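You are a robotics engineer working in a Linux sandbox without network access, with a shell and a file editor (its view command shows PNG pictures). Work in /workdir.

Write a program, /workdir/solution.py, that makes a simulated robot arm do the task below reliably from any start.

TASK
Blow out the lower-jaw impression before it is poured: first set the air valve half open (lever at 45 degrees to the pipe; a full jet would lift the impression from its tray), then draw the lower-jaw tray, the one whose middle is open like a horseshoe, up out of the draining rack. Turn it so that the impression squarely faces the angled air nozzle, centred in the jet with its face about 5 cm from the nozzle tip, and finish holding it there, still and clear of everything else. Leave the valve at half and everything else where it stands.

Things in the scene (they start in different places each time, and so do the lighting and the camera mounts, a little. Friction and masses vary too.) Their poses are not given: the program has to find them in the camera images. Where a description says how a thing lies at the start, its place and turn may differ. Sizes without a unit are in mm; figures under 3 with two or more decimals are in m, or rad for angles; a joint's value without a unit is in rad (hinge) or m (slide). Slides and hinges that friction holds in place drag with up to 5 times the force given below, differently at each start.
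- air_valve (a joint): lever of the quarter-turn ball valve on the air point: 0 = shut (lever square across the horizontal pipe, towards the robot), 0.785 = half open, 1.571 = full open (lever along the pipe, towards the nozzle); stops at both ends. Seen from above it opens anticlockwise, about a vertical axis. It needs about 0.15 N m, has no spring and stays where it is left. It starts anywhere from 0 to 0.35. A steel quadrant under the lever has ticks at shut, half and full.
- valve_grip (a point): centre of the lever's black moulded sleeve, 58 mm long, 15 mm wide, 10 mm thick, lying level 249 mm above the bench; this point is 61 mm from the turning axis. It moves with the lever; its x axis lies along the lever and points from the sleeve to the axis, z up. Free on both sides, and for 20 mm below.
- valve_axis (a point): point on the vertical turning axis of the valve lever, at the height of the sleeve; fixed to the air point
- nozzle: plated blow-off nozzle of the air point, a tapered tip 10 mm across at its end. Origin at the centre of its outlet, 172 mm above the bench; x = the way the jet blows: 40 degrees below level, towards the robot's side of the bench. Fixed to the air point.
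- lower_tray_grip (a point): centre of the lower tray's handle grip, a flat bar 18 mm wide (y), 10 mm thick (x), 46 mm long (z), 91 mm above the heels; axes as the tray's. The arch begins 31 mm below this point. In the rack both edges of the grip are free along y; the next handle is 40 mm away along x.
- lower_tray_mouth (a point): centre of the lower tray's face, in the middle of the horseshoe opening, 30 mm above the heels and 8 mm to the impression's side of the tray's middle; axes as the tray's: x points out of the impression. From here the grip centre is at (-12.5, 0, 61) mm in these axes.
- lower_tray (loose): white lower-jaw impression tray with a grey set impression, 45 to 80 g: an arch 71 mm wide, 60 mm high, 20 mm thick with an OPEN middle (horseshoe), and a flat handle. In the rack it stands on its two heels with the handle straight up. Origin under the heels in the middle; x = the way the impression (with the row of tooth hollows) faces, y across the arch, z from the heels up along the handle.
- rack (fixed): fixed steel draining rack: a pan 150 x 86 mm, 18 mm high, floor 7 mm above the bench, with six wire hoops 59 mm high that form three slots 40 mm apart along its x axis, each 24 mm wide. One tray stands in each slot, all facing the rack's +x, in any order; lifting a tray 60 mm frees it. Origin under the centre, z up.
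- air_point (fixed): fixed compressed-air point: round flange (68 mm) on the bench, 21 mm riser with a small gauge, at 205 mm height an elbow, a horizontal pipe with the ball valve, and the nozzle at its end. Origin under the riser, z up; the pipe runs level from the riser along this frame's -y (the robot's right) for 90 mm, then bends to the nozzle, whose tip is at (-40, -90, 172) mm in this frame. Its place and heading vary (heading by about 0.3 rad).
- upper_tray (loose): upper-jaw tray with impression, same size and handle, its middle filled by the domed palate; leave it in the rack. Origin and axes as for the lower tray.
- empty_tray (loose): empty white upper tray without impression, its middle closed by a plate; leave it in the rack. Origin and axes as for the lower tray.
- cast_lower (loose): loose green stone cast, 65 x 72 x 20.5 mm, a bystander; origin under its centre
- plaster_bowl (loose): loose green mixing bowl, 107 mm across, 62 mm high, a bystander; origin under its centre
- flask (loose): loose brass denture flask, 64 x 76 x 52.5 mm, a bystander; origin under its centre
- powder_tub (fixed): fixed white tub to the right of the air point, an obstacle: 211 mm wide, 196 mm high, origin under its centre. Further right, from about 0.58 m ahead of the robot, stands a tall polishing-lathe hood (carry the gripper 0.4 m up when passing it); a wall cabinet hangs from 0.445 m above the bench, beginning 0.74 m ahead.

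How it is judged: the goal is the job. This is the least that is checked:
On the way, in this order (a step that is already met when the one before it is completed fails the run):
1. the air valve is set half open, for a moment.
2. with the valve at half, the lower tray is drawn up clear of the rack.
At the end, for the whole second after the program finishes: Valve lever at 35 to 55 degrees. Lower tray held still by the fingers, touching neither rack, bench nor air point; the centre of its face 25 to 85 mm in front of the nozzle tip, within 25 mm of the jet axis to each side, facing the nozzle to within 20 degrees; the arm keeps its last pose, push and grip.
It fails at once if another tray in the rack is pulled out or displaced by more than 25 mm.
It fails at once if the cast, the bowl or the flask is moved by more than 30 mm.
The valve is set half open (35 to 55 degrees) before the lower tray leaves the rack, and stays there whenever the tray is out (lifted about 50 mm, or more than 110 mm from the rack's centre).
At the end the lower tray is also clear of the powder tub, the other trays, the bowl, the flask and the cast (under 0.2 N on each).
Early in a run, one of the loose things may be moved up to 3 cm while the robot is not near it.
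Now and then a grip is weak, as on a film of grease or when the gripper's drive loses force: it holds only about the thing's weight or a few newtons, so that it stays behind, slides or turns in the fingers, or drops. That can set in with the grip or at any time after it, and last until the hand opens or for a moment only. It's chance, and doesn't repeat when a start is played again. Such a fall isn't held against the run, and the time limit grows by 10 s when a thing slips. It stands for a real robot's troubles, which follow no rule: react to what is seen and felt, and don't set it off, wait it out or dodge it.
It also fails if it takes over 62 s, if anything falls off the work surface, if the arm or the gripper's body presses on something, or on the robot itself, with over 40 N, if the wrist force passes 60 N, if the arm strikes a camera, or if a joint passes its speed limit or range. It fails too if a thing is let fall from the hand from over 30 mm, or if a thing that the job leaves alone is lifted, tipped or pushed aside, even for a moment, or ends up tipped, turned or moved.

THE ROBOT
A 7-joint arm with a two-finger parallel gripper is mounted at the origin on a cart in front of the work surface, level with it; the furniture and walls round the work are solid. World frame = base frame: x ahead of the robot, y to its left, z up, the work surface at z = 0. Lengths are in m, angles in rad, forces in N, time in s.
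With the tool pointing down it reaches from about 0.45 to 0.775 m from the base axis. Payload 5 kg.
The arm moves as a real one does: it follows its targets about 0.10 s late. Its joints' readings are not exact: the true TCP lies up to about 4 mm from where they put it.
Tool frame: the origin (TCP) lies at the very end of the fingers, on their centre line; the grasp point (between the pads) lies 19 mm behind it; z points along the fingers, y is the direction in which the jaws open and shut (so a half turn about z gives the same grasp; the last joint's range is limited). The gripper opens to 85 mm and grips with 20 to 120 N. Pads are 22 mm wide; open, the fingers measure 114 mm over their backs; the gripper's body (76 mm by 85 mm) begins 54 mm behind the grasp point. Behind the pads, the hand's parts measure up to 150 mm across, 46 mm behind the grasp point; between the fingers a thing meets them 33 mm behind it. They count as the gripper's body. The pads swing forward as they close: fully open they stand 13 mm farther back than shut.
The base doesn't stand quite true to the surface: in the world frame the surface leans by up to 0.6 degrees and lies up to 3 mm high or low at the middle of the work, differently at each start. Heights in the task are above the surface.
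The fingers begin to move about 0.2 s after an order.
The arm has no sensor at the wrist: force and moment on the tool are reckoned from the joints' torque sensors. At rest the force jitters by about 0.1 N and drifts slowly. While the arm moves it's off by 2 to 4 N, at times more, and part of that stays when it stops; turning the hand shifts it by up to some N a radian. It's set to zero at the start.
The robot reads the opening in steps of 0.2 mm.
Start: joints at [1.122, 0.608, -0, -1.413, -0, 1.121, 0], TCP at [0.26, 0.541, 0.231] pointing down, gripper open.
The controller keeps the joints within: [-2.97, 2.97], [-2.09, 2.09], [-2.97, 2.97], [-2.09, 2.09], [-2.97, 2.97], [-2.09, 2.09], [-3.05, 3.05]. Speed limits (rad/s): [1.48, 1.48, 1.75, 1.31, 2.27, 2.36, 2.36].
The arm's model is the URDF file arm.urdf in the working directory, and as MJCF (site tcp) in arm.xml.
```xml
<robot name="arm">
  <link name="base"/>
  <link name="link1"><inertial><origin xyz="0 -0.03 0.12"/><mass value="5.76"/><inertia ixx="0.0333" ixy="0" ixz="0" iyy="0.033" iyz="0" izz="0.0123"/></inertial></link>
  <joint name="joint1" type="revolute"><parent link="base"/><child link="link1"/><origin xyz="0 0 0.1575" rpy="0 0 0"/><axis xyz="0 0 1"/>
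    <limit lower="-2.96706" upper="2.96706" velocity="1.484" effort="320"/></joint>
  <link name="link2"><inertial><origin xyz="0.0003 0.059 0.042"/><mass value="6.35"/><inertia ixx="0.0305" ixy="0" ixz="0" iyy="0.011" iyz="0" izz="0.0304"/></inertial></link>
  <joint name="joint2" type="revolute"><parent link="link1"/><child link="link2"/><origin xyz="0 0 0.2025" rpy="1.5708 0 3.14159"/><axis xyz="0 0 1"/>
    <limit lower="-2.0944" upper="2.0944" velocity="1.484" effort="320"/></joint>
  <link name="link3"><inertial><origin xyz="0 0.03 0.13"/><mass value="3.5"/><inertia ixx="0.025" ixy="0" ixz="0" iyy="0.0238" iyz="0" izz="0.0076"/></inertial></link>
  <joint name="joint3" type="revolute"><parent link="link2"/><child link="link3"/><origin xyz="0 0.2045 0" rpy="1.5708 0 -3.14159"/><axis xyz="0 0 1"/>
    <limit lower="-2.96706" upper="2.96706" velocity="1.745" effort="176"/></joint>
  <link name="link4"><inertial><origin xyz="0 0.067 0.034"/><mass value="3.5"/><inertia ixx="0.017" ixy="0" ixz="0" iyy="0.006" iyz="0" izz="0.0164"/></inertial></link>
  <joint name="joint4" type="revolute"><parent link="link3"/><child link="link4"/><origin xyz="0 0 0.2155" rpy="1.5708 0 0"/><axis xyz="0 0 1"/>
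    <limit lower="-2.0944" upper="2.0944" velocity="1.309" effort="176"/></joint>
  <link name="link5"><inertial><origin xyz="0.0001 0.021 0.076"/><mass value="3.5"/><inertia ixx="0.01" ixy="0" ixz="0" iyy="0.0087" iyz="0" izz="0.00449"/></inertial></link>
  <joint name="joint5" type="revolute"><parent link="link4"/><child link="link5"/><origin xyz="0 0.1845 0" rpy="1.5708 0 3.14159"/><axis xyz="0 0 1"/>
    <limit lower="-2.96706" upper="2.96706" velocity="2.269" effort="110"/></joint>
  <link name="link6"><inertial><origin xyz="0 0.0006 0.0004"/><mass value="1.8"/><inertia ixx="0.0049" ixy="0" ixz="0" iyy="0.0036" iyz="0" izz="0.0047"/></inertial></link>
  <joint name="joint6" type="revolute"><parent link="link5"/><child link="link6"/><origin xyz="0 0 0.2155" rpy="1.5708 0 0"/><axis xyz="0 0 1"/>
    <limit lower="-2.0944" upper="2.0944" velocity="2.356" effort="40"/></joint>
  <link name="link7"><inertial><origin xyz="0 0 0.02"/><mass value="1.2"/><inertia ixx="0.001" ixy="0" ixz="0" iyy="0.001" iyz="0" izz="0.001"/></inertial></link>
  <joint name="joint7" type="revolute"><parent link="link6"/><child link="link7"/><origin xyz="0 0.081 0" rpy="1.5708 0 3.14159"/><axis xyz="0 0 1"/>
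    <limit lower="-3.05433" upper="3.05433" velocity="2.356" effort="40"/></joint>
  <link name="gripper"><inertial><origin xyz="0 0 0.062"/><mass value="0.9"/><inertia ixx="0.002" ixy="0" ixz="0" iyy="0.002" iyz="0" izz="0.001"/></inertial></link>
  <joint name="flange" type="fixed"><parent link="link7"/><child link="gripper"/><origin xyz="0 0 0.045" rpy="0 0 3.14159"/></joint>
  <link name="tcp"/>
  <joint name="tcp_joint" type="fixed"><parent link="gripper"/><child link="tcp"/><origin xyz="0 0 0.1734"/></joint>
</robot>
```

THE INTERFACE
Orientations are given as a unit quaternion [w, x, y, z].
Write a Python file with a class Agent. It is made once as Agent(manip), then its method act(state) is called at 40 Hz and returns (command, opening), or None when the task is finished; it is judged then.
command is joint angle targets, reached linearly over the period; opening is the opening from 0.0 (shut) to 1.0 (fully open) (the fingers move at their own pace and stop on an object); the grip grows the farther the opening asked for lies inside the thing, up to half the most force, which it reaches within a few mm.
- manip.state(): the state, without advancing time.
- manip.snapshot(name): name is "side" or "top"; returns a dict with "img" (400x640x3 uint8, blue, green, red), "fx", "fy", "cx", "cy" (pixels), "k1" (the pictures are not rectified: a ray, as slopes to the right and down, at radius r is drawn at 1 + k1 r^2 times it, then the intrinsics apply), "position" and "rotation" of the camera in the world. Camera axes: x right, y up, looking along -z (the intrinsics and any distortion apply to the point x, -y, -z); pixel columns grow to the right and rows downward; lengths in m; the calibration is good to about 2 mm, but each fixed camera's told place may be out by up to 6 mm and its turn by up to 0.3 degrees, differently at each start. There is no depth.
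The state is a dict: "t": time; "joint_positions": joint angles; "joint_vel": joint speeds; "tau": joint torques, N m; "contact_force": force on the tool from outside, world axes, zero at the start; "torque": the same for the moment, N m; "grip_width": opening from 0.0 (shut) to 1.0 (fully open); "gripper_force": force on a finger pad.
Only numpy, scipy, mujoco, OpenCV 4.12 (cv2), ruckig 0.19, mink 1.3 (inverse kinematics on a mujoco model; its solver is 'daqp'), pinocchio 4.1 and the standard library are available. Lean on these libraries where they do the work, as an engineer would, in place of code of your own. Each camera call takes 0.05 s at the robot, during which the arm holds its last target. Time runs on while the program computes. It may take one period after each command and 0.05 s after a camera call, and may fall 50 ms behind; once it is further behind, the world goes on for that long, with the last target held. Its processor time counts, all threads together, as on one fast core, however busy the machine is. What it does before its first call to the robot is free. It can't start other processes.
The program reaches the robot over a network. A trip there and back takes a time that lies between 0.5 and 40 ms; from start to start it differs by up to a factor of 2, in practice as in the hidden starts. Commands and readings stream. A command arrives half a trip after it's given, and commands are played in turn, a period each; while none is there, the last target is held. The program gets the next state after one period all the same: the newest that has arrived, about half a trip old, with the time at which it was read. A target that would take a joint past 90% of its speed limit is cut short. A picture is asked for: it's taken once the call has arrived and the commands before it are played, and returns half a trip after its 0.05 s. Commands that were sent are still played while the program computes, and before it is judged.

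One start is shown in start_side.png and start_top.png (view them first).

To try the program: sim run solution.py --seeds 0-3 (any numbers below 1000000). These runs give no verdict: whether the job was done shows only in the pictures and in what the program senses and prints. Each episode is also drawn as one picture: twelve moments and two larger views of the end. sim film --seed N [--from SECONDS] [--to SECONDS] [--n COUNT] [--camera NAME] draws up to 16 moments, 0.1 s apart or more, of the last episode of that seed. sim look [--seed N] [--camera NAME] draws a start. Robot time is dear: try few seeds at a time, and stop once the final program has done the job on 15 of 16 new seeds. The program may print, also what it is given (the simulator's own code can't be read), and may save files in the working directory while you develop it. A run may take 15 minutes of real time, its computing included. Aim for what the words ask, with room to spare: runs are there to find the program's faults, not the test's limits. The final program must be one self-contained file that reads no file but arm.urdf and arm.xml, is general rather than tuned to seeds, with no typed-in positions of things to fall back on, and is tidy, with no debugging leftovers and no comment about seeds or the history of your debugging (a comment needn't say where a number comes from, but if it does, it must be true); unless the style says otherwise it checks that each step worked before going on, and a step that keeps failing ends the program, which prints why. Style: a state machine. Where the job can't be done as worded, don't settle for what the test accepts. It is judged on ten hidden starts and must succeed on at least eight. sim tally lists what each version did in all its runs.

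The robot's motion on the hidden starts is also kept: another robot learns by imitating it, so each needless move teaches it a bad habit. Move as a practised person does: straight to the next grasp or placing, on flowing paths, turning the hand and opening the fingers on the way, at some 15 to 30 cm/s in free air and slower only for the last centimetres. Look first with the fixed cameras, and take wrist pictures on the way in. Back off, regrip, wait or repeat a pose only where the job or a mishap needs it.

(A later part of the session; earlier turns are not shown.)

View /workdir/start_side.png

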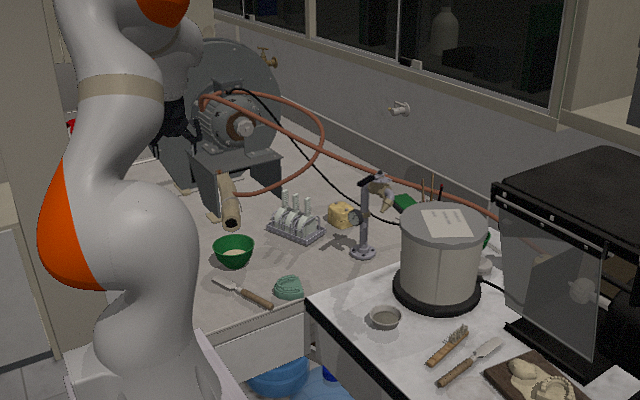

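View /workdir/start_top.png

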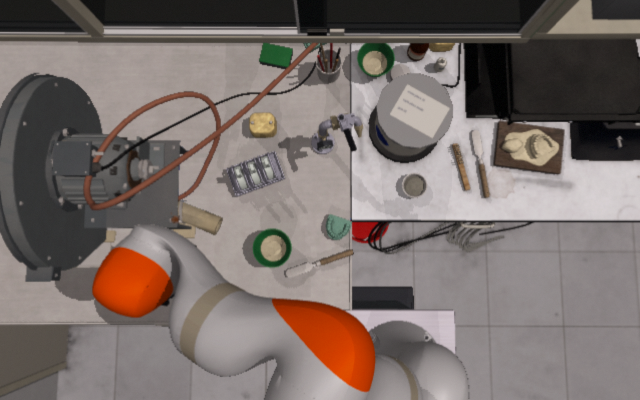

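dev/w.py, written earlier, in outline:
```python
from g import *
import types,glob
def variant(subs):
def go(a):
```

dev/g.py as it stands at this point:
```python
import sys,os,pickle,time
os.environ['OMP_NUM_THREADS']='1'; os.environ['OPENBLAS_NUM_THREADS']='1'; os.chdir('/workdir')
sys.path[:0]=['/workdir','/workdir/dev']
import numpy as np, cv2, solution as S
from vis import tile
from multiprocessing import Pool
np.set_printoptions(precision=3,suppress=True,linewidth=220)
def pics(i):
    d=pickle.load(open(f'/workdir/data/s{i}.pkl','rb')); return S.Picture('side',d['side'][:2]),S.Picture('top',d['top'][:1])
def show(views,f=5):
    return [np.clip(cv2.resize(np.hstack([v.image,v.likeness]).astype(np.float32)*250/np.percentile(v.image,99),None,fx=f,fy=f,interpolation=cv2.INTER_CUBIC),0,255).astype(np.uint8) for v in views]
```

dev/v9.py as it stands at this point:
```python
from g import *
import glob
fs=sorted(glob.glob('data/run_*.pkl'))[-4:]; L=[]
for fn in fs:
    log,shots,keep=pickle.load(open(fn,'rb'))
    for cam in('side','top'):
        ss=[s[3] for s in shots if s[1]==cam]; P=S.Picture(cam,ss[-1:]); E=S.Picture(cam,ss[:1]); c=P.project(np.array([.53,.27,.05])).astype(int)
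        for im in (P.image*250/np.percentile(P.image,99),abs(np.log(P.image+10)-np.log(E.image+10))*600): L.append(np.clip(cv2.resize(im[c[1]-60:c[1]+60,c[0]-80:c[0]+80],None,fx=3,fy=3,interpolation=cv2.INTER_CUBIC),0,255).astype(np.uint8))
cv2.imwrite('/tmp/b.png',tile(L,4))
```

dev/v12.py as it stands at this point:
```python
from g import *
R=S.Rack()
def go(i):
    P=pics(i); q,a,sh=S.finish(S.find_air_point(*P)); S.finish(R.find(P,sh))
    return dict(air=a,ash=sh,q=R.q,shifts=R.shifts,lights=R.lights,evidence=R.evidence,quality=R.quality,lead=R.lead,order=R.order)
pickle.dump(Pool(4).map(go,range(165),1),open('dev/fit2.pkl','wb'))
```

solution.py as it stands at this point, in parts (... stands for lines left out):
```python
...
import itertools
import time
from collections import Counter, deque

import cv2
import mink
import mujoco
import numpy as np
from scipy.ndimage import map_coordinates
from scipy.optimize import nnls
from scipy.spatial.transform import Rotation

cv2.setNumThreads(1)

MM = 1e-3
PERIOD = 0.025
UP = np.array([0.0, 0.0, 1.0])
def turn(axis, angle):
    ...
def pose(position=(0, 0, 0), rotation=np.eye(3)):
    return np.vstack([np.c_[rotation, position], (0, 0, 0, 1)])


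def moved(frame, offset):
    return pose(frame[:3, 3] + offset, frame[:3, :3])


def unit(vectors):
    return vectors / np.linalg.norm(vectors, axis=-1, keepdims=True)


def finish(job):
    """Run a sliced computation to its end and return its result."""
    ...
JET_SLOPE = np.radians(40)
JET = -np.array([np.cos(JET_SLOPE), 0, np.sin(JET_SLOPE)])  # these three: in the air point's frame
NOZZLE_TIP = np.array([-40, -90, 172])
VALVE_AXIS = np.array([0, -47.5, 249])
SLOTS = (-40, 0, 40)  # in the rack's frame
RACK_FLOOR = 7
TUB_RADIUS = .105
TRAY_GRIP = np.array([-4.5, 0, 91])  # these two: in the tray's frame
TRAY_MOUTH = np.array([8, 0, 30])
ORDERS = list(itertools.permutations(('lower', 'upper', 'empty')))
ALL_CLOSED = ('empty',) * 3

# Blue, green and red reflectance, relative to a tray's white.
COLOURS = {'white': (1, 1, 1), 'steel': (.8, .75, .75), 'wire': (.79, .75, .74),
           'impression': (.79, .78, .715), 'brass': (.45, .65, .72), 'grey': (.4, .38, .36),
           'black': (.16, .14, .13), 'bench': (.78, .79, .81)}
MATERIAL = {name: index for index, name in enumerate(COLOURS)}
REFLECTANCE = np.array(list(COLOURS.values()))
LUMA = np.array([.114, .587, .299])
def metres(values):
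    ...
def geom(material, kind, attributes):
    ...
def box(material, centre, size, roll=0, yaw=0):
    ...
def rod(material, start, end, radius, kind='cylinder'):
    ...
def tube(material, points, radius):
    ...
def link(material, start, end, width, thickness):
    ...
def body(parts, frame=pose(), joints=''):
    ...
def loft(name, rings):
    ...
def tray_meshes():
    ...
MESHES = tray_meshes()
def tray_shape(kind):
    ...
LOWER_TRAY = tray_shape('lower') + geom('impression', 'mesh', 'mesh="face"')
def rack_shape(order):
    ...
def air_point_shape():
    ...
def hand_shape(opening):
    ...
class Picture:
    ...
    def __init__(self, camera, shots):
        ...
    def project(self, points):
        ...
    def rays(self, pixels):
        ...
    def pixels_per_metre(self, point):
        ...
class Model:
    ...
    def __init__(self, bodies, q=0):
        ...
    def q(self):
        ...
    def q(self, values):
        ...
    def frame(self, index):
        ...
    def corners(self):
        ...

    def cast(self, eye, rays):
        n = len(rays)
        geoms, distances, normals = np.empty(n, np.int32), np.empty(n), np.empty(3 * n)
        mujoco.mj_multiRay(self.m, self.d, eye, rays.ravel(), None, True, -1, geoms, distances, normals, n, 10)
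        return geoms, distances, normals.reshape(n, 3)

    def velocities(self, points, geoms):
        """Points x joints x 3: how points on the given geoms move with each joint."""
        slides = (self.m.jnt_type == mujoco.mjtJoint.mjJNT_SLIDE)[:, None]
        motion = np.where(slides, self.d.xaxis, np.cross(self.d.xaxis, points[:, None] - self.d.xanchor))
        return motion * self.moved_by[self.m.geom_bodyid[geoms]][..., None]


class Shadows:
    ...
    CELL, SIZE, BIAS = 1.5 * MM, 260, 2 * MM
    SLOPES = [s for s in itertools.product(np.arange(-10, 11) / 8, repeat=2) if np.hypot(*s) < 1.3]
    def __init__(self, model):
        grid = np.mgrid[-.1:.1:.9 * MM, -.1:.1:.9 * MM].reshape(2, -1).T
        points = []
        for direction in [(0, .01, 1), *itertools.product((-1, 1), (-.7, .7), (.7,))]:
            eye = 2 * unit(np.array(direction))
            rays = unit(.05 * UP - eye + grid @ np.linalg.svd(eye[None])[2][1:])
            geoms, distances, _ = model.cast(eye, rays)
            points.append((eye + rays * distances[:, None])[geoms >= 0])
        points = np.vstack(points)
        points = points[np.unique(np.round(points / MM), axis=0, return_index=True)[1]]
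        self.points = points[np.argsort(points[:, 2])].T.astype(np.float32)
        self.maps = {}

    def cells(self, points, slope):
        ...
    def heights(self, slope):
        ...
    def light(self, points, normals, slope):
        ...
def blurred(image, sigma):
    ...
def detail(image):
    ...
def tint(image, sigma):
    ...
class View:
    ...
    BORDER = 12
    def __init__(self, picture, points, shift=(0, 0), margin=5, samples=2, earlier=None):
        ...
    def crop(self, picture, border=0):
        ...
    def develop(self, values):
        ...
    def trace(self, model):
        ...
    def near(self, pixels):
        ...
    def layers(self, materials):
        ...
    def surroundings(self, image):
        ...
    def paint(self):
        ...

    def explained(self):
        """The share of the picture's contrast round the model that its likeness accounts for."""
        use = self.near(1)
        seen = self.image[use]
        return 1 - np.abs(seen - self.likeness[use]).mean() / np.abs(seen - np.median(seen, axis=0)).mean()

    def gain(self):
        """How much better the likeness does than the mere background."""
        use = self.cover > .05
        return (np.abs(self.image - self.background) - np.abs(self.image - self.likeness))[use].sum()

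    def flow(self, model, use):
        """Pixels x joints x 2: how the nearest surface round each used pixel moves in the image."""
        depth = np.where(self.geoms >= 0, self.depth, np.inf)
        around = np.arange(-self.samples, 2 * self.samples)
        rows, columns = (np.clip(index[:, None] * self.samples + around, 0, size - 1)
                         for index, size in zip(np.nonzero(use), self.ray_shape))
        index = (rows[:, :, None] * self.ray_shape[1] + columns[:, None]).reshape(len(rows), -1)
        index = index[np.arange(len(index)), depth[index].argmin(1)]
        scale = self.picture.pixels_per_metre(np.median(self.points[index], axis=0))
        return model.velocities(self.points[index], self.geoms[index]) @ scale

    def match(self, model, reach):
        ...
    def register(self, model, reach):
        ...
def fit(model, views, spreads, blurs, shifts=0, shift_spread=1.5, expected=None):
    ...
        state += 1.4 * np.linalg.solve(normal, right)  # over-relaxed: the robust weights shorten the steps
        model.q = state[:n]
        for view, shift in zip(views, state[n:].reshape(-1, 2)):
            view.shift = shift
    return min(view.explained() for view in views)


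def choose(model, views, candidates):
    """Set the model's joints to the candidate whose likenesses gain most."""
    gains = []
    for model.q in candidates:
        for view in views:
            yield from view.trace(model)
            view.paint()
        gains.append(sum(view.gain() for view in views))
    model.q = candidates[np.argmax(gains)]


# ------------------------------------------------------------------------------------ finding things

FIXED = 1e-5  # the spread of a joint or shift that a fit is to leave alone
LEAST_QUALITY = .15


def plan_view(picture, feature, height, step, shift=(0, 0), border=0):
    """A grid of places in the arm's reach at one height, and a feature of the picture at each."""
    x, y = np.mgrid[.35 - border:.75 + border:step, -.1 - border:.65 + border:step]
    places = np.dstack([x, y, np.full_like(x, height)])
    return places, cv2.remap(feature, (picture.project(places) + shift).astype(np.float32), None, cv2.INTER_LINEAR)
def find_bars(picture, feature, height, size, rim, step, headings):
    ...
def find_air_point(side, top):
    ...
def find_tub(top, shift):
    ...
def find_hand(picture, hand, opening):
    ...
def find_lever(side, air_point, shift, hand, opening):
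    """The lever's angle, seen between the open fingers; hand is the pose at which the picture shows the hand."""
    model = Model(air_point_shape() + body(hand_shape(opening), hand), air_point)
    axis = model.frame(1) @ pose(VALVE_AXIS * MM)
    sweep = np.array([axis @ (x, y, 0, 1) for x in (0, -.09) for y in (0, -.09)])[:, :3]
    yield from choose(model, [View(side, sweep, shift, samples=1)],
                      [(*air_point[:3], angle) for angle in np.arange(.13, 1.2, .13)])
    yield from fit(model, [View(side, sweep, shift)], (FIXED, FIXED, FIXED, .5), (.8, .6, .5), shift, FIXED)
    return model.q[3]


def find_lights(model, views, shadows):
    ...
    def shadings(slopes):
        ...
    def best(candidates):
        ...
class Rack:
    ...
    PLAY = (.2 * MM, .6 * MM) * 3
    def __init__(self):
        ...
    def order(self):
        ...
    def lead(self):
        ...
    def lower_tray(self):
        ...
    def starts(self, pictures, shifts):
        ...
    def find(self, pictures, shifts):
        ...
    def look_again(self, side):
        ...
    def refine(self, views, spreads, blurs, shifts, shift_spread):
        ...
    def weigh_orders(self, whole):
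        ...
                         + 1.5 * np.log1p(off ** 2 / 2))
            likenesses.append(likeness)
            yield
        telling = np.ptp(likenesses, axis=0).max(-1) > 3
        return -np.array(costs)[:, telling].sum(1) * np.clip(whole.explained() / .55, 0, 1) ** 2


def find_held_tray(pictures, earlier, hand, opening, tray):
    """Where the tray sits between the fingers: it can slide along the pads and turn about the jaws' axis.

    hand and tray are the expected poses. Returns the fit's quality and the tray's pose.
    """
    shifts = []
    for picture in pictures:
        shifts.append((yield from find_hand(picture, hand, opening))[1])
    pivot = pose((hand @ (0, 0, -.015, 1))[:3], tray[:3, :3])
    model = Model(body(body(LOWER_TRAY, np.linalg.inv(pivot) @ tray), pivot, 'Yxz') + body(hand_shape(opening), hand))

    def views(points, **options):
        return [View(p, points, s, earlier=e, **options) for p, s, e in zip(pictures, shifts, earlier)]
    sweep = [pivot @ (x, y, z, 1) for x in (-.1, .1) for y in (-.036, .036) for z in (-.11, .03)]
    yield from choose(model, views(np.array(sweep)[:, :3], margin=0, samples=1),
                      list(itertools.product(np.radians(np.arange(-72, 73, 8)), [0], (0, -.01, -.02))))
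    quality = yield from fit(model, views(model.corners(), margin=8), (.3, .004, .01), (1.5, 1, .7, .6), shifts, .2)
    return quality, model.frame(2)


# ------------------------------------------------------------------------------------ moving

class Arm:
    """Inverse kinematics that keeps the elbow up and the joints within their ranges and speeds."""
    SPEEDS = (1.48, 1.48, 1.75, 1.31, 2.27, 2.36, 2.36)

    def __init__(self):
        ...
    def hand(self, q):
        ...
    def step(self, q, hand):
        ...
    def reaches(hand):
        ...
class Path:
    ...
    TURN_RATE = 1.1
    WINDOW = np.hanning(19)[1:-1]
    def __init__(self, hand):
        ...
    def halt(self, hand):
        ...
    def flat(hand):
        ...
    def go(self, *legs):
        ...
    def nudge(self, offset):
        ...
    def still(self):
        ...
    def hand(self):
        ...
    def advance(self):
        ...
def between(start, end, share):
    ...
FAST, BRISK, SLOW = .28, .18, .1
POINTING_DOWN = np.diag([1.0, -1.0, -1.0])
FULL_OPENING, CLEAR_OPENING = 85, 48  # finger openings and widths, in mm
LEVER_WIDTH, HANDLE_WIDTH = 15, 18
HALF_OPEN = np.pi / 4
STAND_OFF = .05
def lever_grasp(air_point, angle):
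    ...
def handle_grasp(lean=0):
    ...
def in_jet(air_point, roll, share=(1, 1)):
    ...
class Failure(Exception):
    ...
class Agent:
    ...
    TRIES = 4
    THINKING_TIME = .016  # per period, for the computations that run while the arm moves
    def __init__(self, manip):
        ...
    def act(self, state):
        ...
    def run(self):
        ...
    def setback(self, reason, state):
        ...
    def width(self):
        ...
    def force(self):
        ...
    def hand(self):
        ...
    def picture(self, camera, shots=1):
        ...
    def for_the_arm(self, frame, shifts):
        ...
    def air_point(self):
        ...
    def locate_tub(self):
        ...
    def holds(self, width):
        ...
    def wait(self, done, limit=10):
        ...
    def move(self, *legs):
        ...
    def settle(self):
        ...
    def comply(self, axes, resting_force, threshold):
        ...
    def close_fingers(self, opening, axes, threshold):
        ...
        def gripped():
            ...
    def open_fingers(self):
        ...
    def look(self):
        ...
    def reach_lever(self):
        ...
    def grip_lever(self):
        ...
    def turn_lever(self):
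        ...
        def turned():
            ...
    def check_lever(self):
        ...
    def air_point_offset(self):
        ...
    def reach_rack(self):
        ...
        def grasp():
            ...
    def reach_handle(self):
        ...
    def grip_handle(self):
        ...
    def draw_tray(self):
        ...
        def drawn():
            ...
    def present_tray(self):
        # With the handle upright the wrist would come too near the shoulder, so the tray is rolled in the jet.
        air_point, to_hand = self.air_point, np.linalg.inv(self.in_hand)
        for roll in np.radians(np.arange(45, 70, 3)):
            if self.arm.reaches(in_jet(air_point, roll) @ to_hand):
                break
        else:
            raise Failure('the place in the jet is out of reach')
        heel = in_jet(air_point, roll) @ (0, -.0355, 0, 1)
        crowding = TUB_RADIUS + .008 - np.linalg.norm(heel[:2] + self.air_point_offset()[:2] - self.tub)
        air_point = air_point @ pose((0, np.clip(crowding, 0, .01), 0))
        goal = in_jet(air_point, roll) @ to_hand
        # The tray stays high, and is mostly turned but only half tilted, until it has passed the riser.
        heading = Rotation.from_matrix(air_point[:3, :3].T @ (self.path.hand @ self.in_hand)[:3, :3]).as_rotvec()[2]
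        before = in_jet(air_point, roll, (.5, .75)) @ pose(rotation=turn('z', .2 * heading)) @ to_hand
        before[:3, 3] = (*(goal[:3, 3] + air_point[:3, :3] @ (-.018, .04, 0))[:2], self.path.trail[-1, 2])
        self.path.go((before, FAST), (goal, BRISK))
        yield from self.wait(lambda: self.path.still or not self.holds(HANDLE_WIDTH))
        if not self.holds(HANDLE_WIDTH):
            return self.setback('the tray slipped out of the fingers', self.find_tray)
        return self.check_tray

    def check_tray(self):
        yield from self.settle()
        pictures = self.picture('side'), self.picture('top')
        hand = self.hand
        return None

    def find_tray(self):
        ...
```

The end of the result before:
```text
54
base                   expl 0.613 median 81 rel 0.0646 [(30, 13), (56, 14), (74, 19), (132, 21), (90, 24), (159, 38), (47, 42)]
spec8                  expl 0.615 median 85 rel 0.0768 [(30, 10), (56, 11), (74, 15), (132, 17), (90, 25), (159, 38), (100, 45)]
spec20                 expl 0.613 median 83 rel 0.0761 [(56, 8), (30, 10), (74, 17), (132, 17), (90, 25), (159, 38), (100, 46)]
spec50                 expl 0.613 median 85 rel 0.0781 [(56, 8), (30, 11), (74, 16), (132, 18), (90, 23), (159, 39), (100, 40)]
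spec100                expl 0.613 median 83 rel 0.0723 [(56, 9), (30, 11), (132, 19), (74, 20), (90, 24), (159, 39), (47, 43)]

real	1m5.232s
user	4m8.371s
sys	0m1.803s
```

```bash
cd /workdir && export OMP_NUM_THREADS=1 && cat > dev/w2.py <<'E'
from w import *
R=S.Rack(); L=[]
for i in (30,56,74,159):
    f=F[i]; m=S.Model(S.rack_shape(f['order']),f['q'])
    for P,sh in zip(pics(i),f['shifts']):
        v=S.View(P,m.corners(),sh,margin=7,samples=3); v.shadows,v.lights=R.shadows[f['order']],f['lights']; S.finish(v.trace(m)); v.paint(); L+=show([v],6)
cv2.imwrite('/tmp/b.png',tile(L,2))
E
python dev/w2.py
```

View /tmp/b.png

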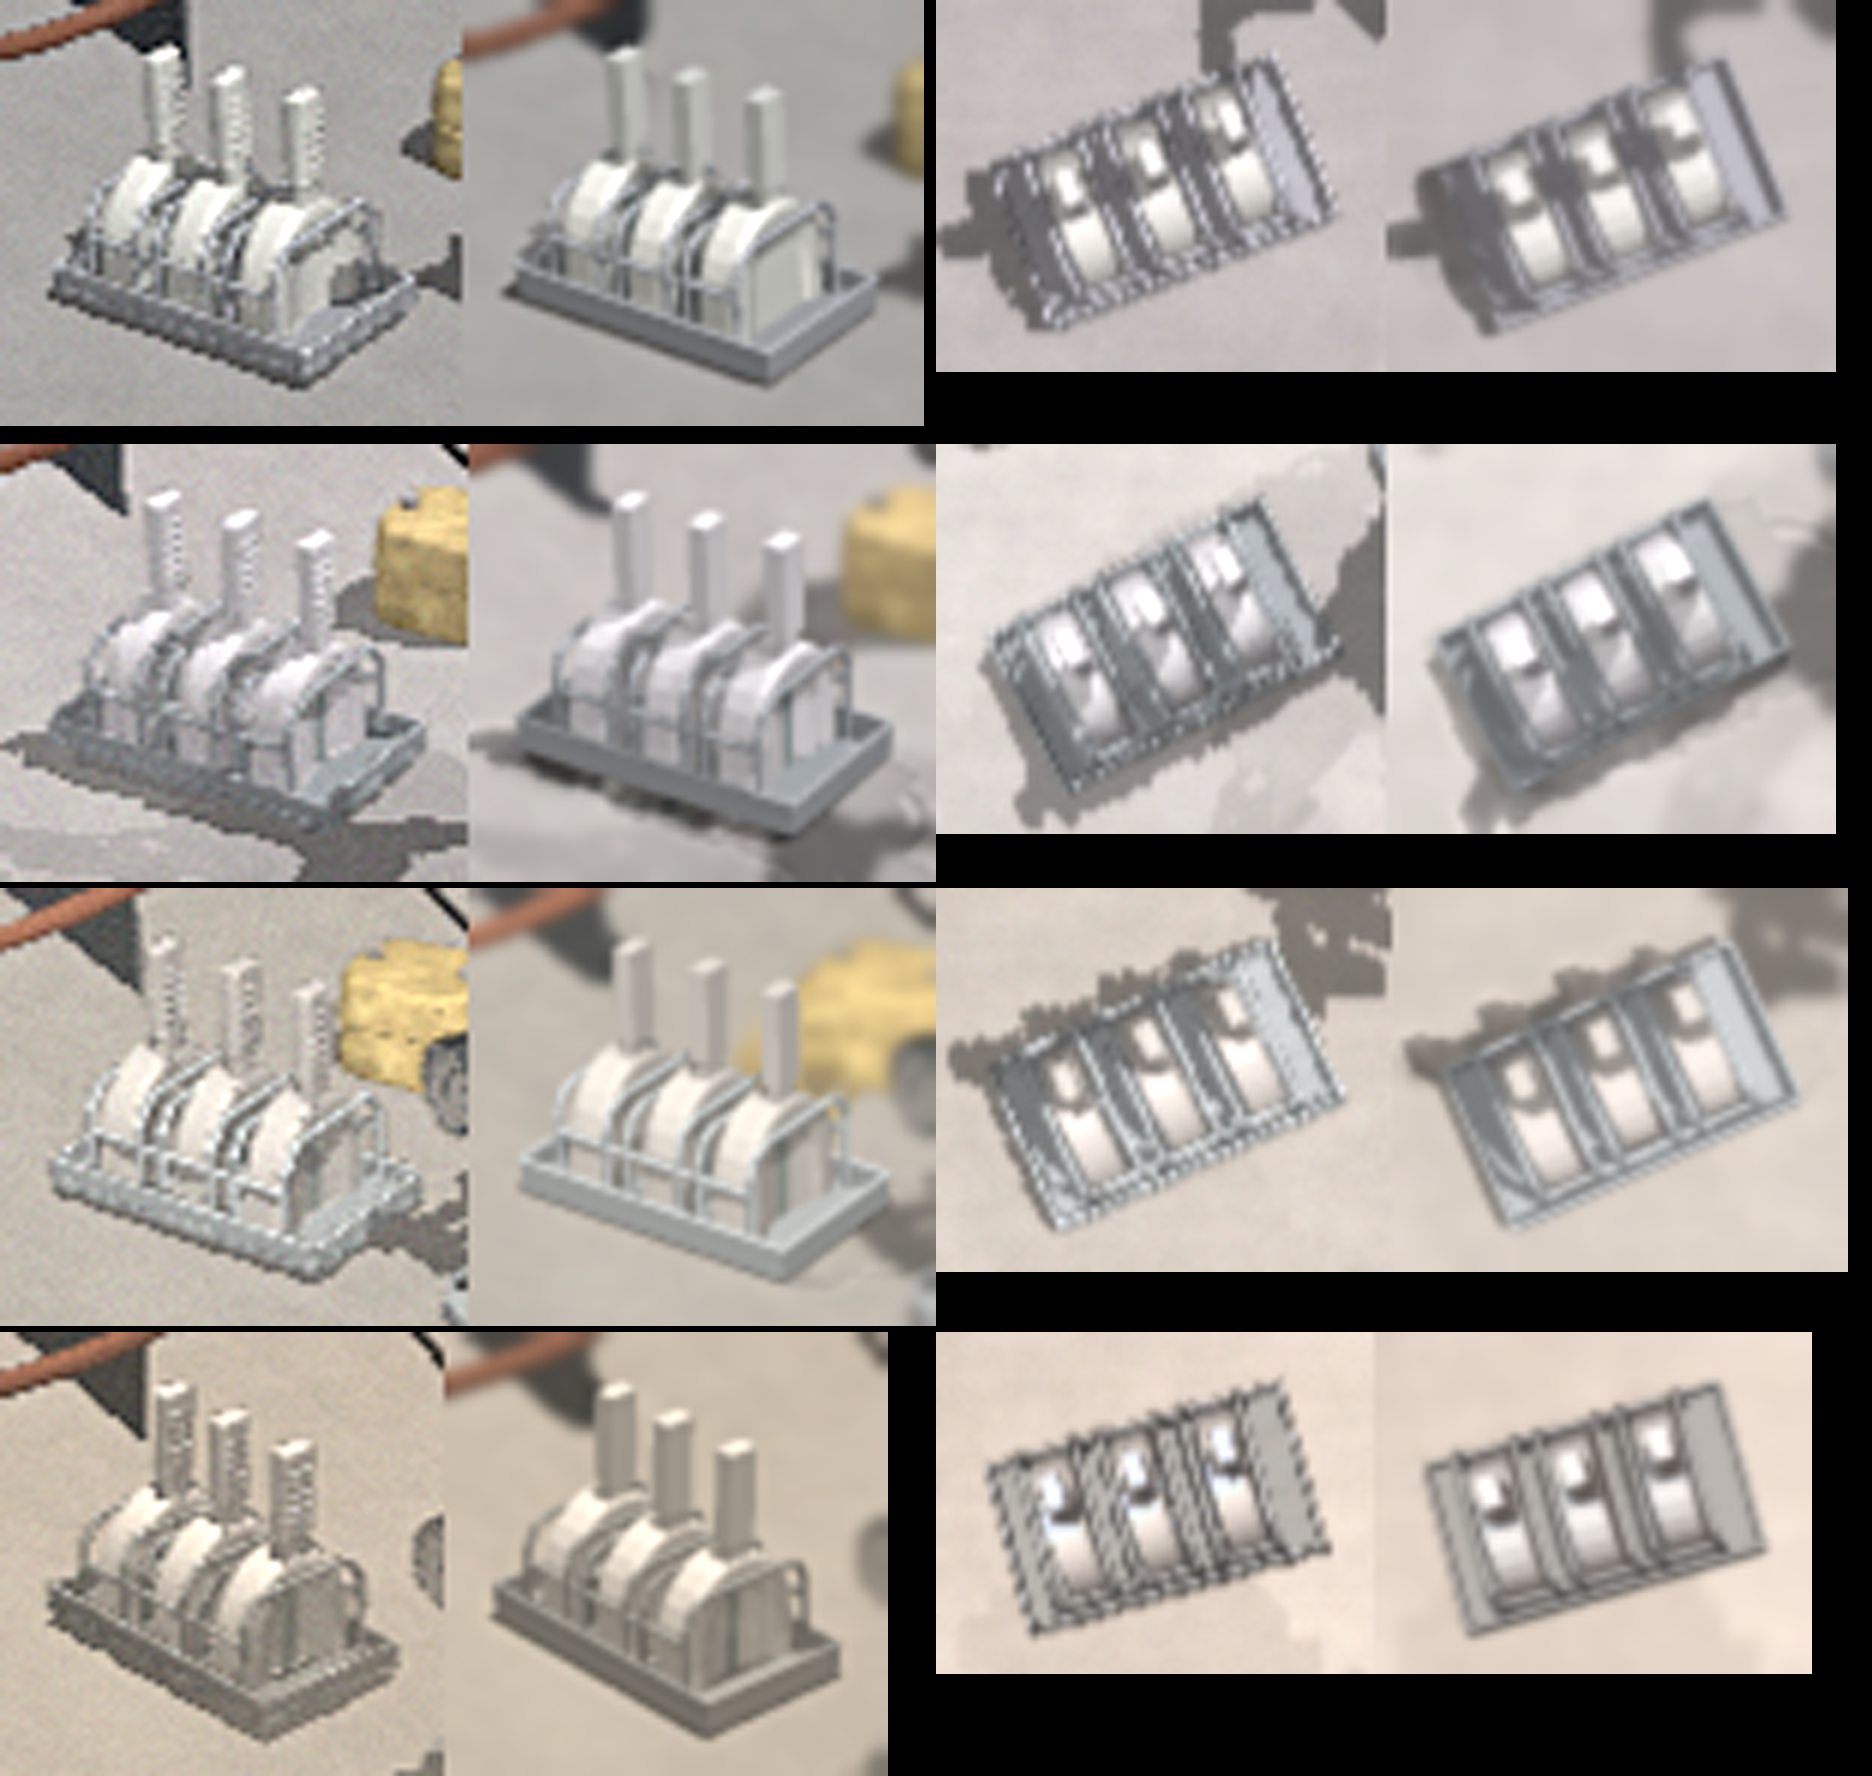

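```bash
cd /workdir && export OMP_NUM_THREADS=1 && cp solution.py dev/solution_v1.py && python - <<'E'
s=open('solution.py').read()
def rep(a,b,new):
    global s
    i=s.index(a); j=s.index(b,i) if b else len(s); s=s[:i]+new+s[j:]
def sub(a,b):
    global s
    assert s.count(a)==1,a; s=s.replace(a,b)
sub("from scipy.spatial.transform","from scipy.spatial import KDTree\nfrom scipy.spatial.transform")
sub("def unit(vectors):",'''def placed(frame, points):
    return points @ frame[:3, :3].T + frame[:3, 3]


def angle_between(first, second):
    return Rotation.from_matrix(first[:3, :3].T @ second[:3, :3]).magnitude()


def unit(vectors):''')
sub("    def velocities(self, points, geoms):",'''    def surface(self, step):
        """Points on the outside, about a step apart, as seen from above and from four slants."""
        low, high = self.corners().min(0), self.corners().max(0)
        radius = np.linalg.norm(high - low) / 2
        grid = np.mgrid[-radius:radius:.9 * step, -radius:radius:.9 * step].reshape(2, -1).T
        points = []
        for direction in [(0, .01, 1), *itertools.product((-1, 1), (-.7, .7), (.7,))]:
            away = 2 * unit(np.array(direction))
            eye, rays = (low + high) / 2 + away, unit(grid @ np.linalg.svd(away[None])[2][1:] - away)
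            geoms, distances, _ = self.cast(eye, rays)
            points.append((eye + rays * distances[:, None])[geoms >= 0])
        points = np.vstack(points)
        return points[np.unique(np.round(points / step), axis=0, return_index=True)[1]]

    def velocities(self, points, geoms):''')
rep("        grid = np.mgrid[-.1:.1:.9 * MM","        self.points = points[np.argsort","        points = model.surface(MM)\n")
rep("    def gain(self):","    def flow(self",'''    def gain(self, count):
        """Summed over the image of the model's first count geoms: the contrast it explains, and all contrast."""
        use = self.develop((self.geoms >= 0) & (self.geoms < count))[..., 0] > .05
        contrast = np.abs(self.image - self.background)[use].sum()
        return np.array([contrast - np.abs(self.image - self.likeness)[use].sum(), contrast + 1])

''')
rep("def choose(","# ------------------------------------------------------------------------------------ finding",'''def choose(model, views, candidates, count):
    """Set the model's joints to the candidate with which its first count geoms explain most."""
    gains = []
    for model.q in candidates:
        for view in views:
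            yield from view.trace(model)
            view.paint()
        gains.append(sum(view.gain(count)[0] for view in views))
    model.q = candidates[np.argmax(gains)]


''')
sub("for angle in np.arange(.13, 1.2, .13)])","for angle in np.arange(.13, 1.2, .13)], model.m.ngeom)")
sub("    sweep = np.array([axis @ (x, y, 0, 1) for x in (0, -.09) for y in (0, -.09)])[:, :3]","    sweep = placed(axis, list(itertools.product((0, -.09), (0, -.09), [0])))")
sub("    return points @ frame[:3, :3].T + frame[:3, 3]","    return np.dot(points, frame[:3, :3].T) + frame[:3, 3]")
rep("def find_held_tray(","# ------------------------------------------------------------------------------------ moving",'''def tray_evidence(views):
    """The contrast that the lower tray, first in the painted views' model, explains; and its share of all."""
    explained, contrast = sum(view.gain(LOWER_TRAY.count('<geom')) for view in views)
    return explained, explained / contrast


def find_held_tray(pictures, earlier, shifts, hand, opening, tray):
    """Where the tray sits between the fingers: it can slide along the pads and turn about the jaws' axis.

    hand and tray are the expected poses. Other places are searched only if the tray is not plainly there.
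    """
    pivot = pose(placed(hand, (0, 0, -.013)), tray[:3, :3])
    model = Model(body(body(LOWER_TRAY, np.linalg.inv(pivot) @ tray), pivot, 'Yxz') + body(hand_shape(opening), hand))

    def views(points, **options):
        return [View(p, points, s, earlier=e, **options) for p, s, e in zip(pictures, shifts, earlier)]

    def refine():
        near = views(placed(model.frame(2), TRAY_BOX), margin=8)
        yield from fit(model, near, (.3, .005, .01), (1.5, 1, .7, .6), shifts, .5)
        return *tray_evidence(near), model.frame(2)
    fits = [(yield from refine())]
    if fits[0][1] < PLAINLY_SEEN:
        sweep = placed(pivot, list(itertools.product((-.1, .1), (-.036, .036), (-.115, .02))))
        places = list(itertools.product(np.radians(np.arange(-40, 73, 8)), [0], (0, -.012, -.024)))
        yield from choose(model, views(sweep, margin=0, samples=1)[:1], places, LOWER_TRAY.count('<geom'))
        fits.append((yield from refine()))
    return max(fits, key=lambda entry: entry[0])[2]


''')
sub("LEAST_QUALITY = .15\n","LEAST_QUALITY, PLAINLY_SEEN = .15, .45\n")
sub("TRAY_MOUTH = np.array([8, 0, 30])\n","TRAY_MOUTH = np.array([8, 0, 30])\nTRAY_BOX = np.array(list(itertools.product((-10, 10), (-35.5, 35.5), (0, 114)))) * MM\n")
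sub("# these two: in the tray's frame","# these three: in the tray's frame")
open('solution.py','w').write(s)
E
cat > dev/v16.py <<'E'
from g import *
import glob
arm=S.Arm(); te=S.tray_evidence; V=[]; E=[]
def tev(v): r=te(v); V.extend(v); E.append(np.array(r)); return r
S.tray_evidence=tev
for fn in sorted(glob.glob('data/run_*.pkl')):
    log,shots,keep=pickle.load(open(fn,'rb')); pic=lambda n,c:S.Picture(c,[x[3] for x in shots if x[:2]==(n,c)][-2:])
    if not any(x[0]=='check_tray' for x in shots): continue
    a=S.Agent.__new__(S.Agent); a.__dict__.update(keep); a.first_pictures=pic('look','side'),pic('look','top'); st=[x for x in shots if x[0]=='check_tray'][-1][2]
    h=S.moved(arm.hand(st['joint_positions']),a.air_point_offset()); t=time.process_time(); E.clear()
    tr=S.finish(S.find_held_tray((pic('check_tray','side'),pic('check_tray','top')),a.first_pictures,a.air_shifts,h,st['grip_width']*85,h@np.linalg.inv(S.handle_grasp())))
    d=S.handle_grasp()@np.linalg.inv(h)@tr; print(fn[9:15],(S.placed(d,S.TRAY_MOUTH*1e-3)*1e3-S.TRAY_MOUTH).round(1),S.Rotation.from_matrix(d[:3,:3]).as_rotvec(True)[1].round(1),E,round(time.process_time()-t,2))
cv2.imwrite('/tmp/b.png',tile(show(V,3),6))
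E
python dev/v16.py
```

View /tmp/b.png

```text
223578 [-2.8  0.   0.2] 0.4 [array([64322.656,     0.701], dtype=float32)] 0.17
223581 [ 3.7 -0.  -0.7] 1.3 [array([58572.73 ,     0.602], dtype=float32)] 0.2
223714 [ 4.7  0.  -4. ] 0.6 [array([79755.5  ,     0.678], dtype=float32)] 0.3
223721 [ 5.  -0.  -0.9] -0.9 [array([59806.758,     0.595], dtype=float32)] 0.17
223722 [ 6.1  0.  -0.4] 0.8 [array([48925.3  ,     0.565], dtype=float32)] 0.16
223727 [ 5.1 -0.   1.4] 0.9 [array([41210.83 ,     0.531], dtype=float32)] 0.17
224075 [-88.9   0.   13.7] 75.5 [array([-14462.136,     -0.603], dtype=float32), array([-1013.208,    -0.035], dtype=float32)] 0.92
224077 [-70.   -0.   -0.7] 50.3 [array([2650.715,    0.077], dtype=float32), array([35293.703,     0.603], dtype=float32)] 1.01
224085 [-57.   -0.   -8.6] 46.3 [array([-13214.938,     -0.472], dtype=float32), array([-6742.823,    -0.306], dtype=float32)] 0.96
```

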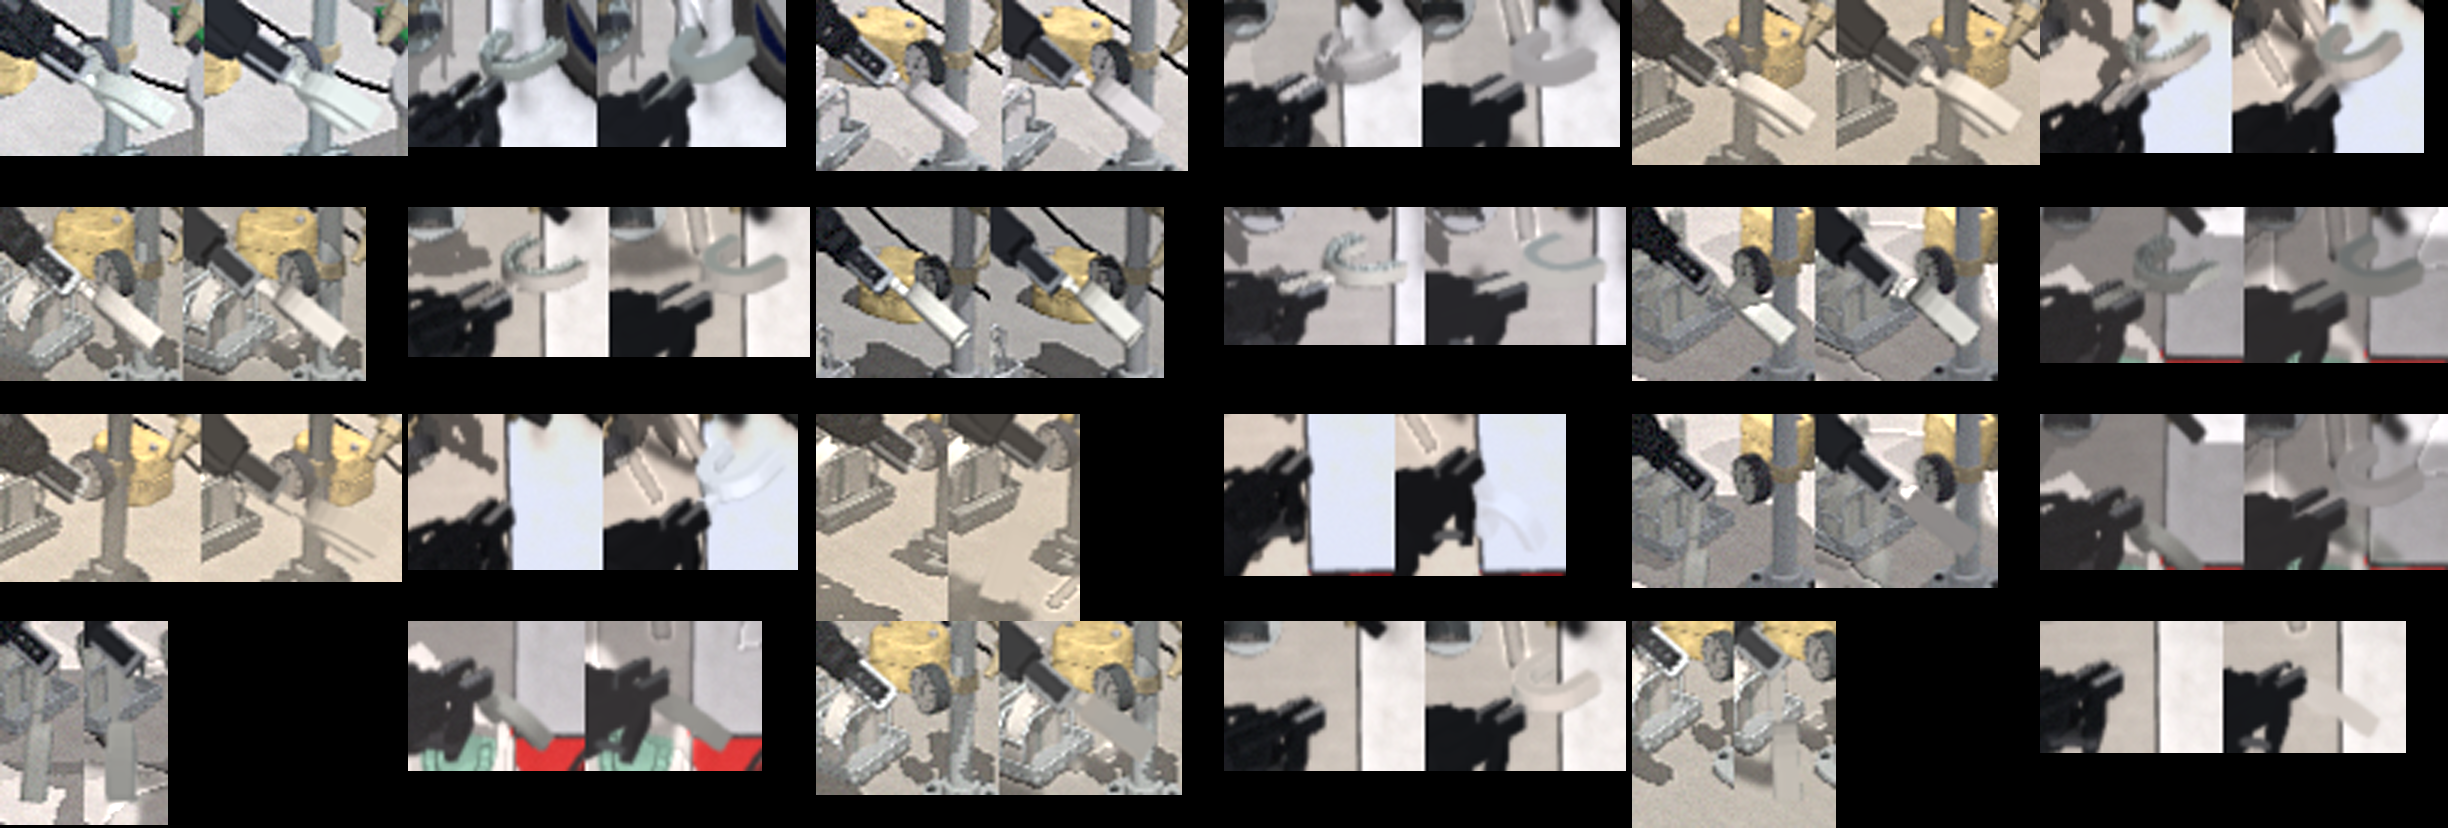

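```bash
cd /workdir && export OMP_NUM_THREADS=1 && python - <<'E'
s=open('solution.py').read()
def sub(a,b):
    global s
    assert s.count(a)==1,a; s=s.replace(a,b)
sub("PLAINLY_SEEN = .15, .45","PLAINLY_SEEN = .15, .35")
sub("# ------------------------------------------------------------------------------------ moving",'''def find_loose_tray(pictures, earlier, shifts, slot):
    """The pose of a tray that has left the fingers, from what has changed since the earlier pictures, or None.

    It is looked for in its slot, and on the bench: face up, face down or on its heels.
    """
    changes = []
    for picture, before in zip(pictures, earlier):
        change = np.linalg.norm(blurred(picture.image - before.image, .6), axis=2)
        changes.append(np.clip((change - 2 * np.median(change)) / 12, 0, 1))
    points = Model(body(LOWER_TRAY)).surface(4 * MM)

    def changed(frame):
        return [map_coordinates(change, (picture.project(placed(frame, points)) + shift).T[::-1], order=1).mean()
                for picture, change, shift in zip(pictures, changes, shifts)]
    if changed(slot)[1] < .35:
        return slot
    step, starts = .004, []
    places, plan = plan_view(pictures[1], changes[1], .012, step, shifts[1], border=.1)
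    offsets = np.mgrid[-32:33, -32:33].reshape(2, -1).T * step
    for heading in np.radians(np.arange(0, 360, 10)):
        lying = turn('z', heading) @ turn('y', -np.pi / 2)
        apart = KDTree((points @ lying.T)[:, :2]).query(offsets, distance_upper_bound=.02)[0].reshape(65, 65)
        inside, beside = apart < 2.5 * MM, (apart > 6 * MM) & (apart < 14 * MM)
        scores = cv2.filter2D(plan, -1, inside / inside.sum() - .5 * beside / beside.sum())
        place = places.reshape(-1, 3)[scores.argmax()] * (1, 1, 0) + .01 * UP
        starts += [pose(place, lying), pose(place, lying @ turn('z', np.pi))]
        yield
    starts.sort(key=lambda start: -sum(changed(start)))
    fits = []
    for start in starts[:8]:
        model = Model(body(LOWER_TRAY, start, 'xyzXYZ'))
        views = [View(p, model.corners(), s, margin=8, earlier=e) for p, s, e in zip(pictures, shifts, earlier)]
        yield from fit(model, views, (.003, .01, .01, .2, .1, .1), (1.5, 1.2, 1, .7, .6), shifts, .2)
        fits.append((*tray_evidence(views), model.frame(1)))
    _, share, tray = max(fits, key=lambda entry: entry[0])
    return tray if share > PLAINLY_SEEN else None


def find_clutter(pictures, shifts):
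    """Points that are strongly coloured in both pictures: the cast, the bowl and the flask."""
    points = np.mgrid[.2:.8:.008, -.1:.6:.008, .008:.066:.008].reshape(3, -1).T
    for picture, shift in zip(pictures, shifts):
        level = np.log(blurred(picture.image, .7) + 10)
        colour = np.ptp(level - np.median(level - level.mean(2, keepdims=True), axis=(0, 1)), axis=2)
        points = points[map_coordinates(colour, (picture.project(points) + shift).T[::-1], order=0) > .15]
    return points


# ------------------------------------------------------------------------------------ moving''')
open('solution.py','w').write(s)
E
cat > dev/v17.py <<'E'
from g import *
F=pickle.load(open('dev/fit2.pkl','rb')); L=[]
for i in (0,3,20,30,56,90,132,159,77):
    P=pics(i); pts=S.find_clutter(P,F[i]['ash']); im=P[1].image.astype(np.uint8).copy()
    for p in pts[np.argsort(pts[:,2])]: cv2.circle(im,tuple(P[1].project(p).astype(int)),1,(255-int(p[2]*3900),0,int(p[2]*3900)),-1)
    L.append(cv2.resize(im[40:330,130:480],None,fx=1.6,fy=1.6))
cv2.imwrite('/tmp/b.png',tile(L,3))
log,shots,keep=pickle.load(open('data/run_224083_30376.pkl','rb')); pic=lambda n,c:S.Picture(c,[x[3] for x in shots if x[:2]==(n,c)][-2:])
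R=S.Rack.__new__(S.Rack); R.__dict__.update(keep['rack']); te=S.tray_evidence
def tev(v): r=te(v); print(r); return r
S.tray_evidence=tev; t=time.process_time(); print(set(x[0] for x in shots))
print(S.finish(S.find_loose_tray([pic('find_tray',c) for c in('side','top')],[pic('look',c) for c in('side','top')],R.shifts,R.lower_tray())),time.process_time()-t)
E
python dev/v17.py
```

View /tmp/b.png

```text
{'check_lever', 'look', 'grip_lever', 'find_tray'}
(np.float32(35958.523), np.float32(0.3760742))
(np.float32(16580.14), np.float32(0.17079638))
(np.float32(18880.84), np.float32(0.22069415))
(np.float32(26736.121), np.float32(0.3232502))
(np.float32(31356.93), np.float32(0.31845233))
(np.float32(17312.71), np.float32(0.21698351))
(np.float32(17183.568), np.float32(0.22679253))
(np.float32(16030.047), np.float32(0.21704842))
[[ 0.114 -0.979  0.171  0.531]
 [-0.091 -0.181 -0.979  0.278]
 [ 0.989  0.096 -0.11   0.015]
 [ 0.     0.     0.     1.   ]] 1.6617489900000004
```

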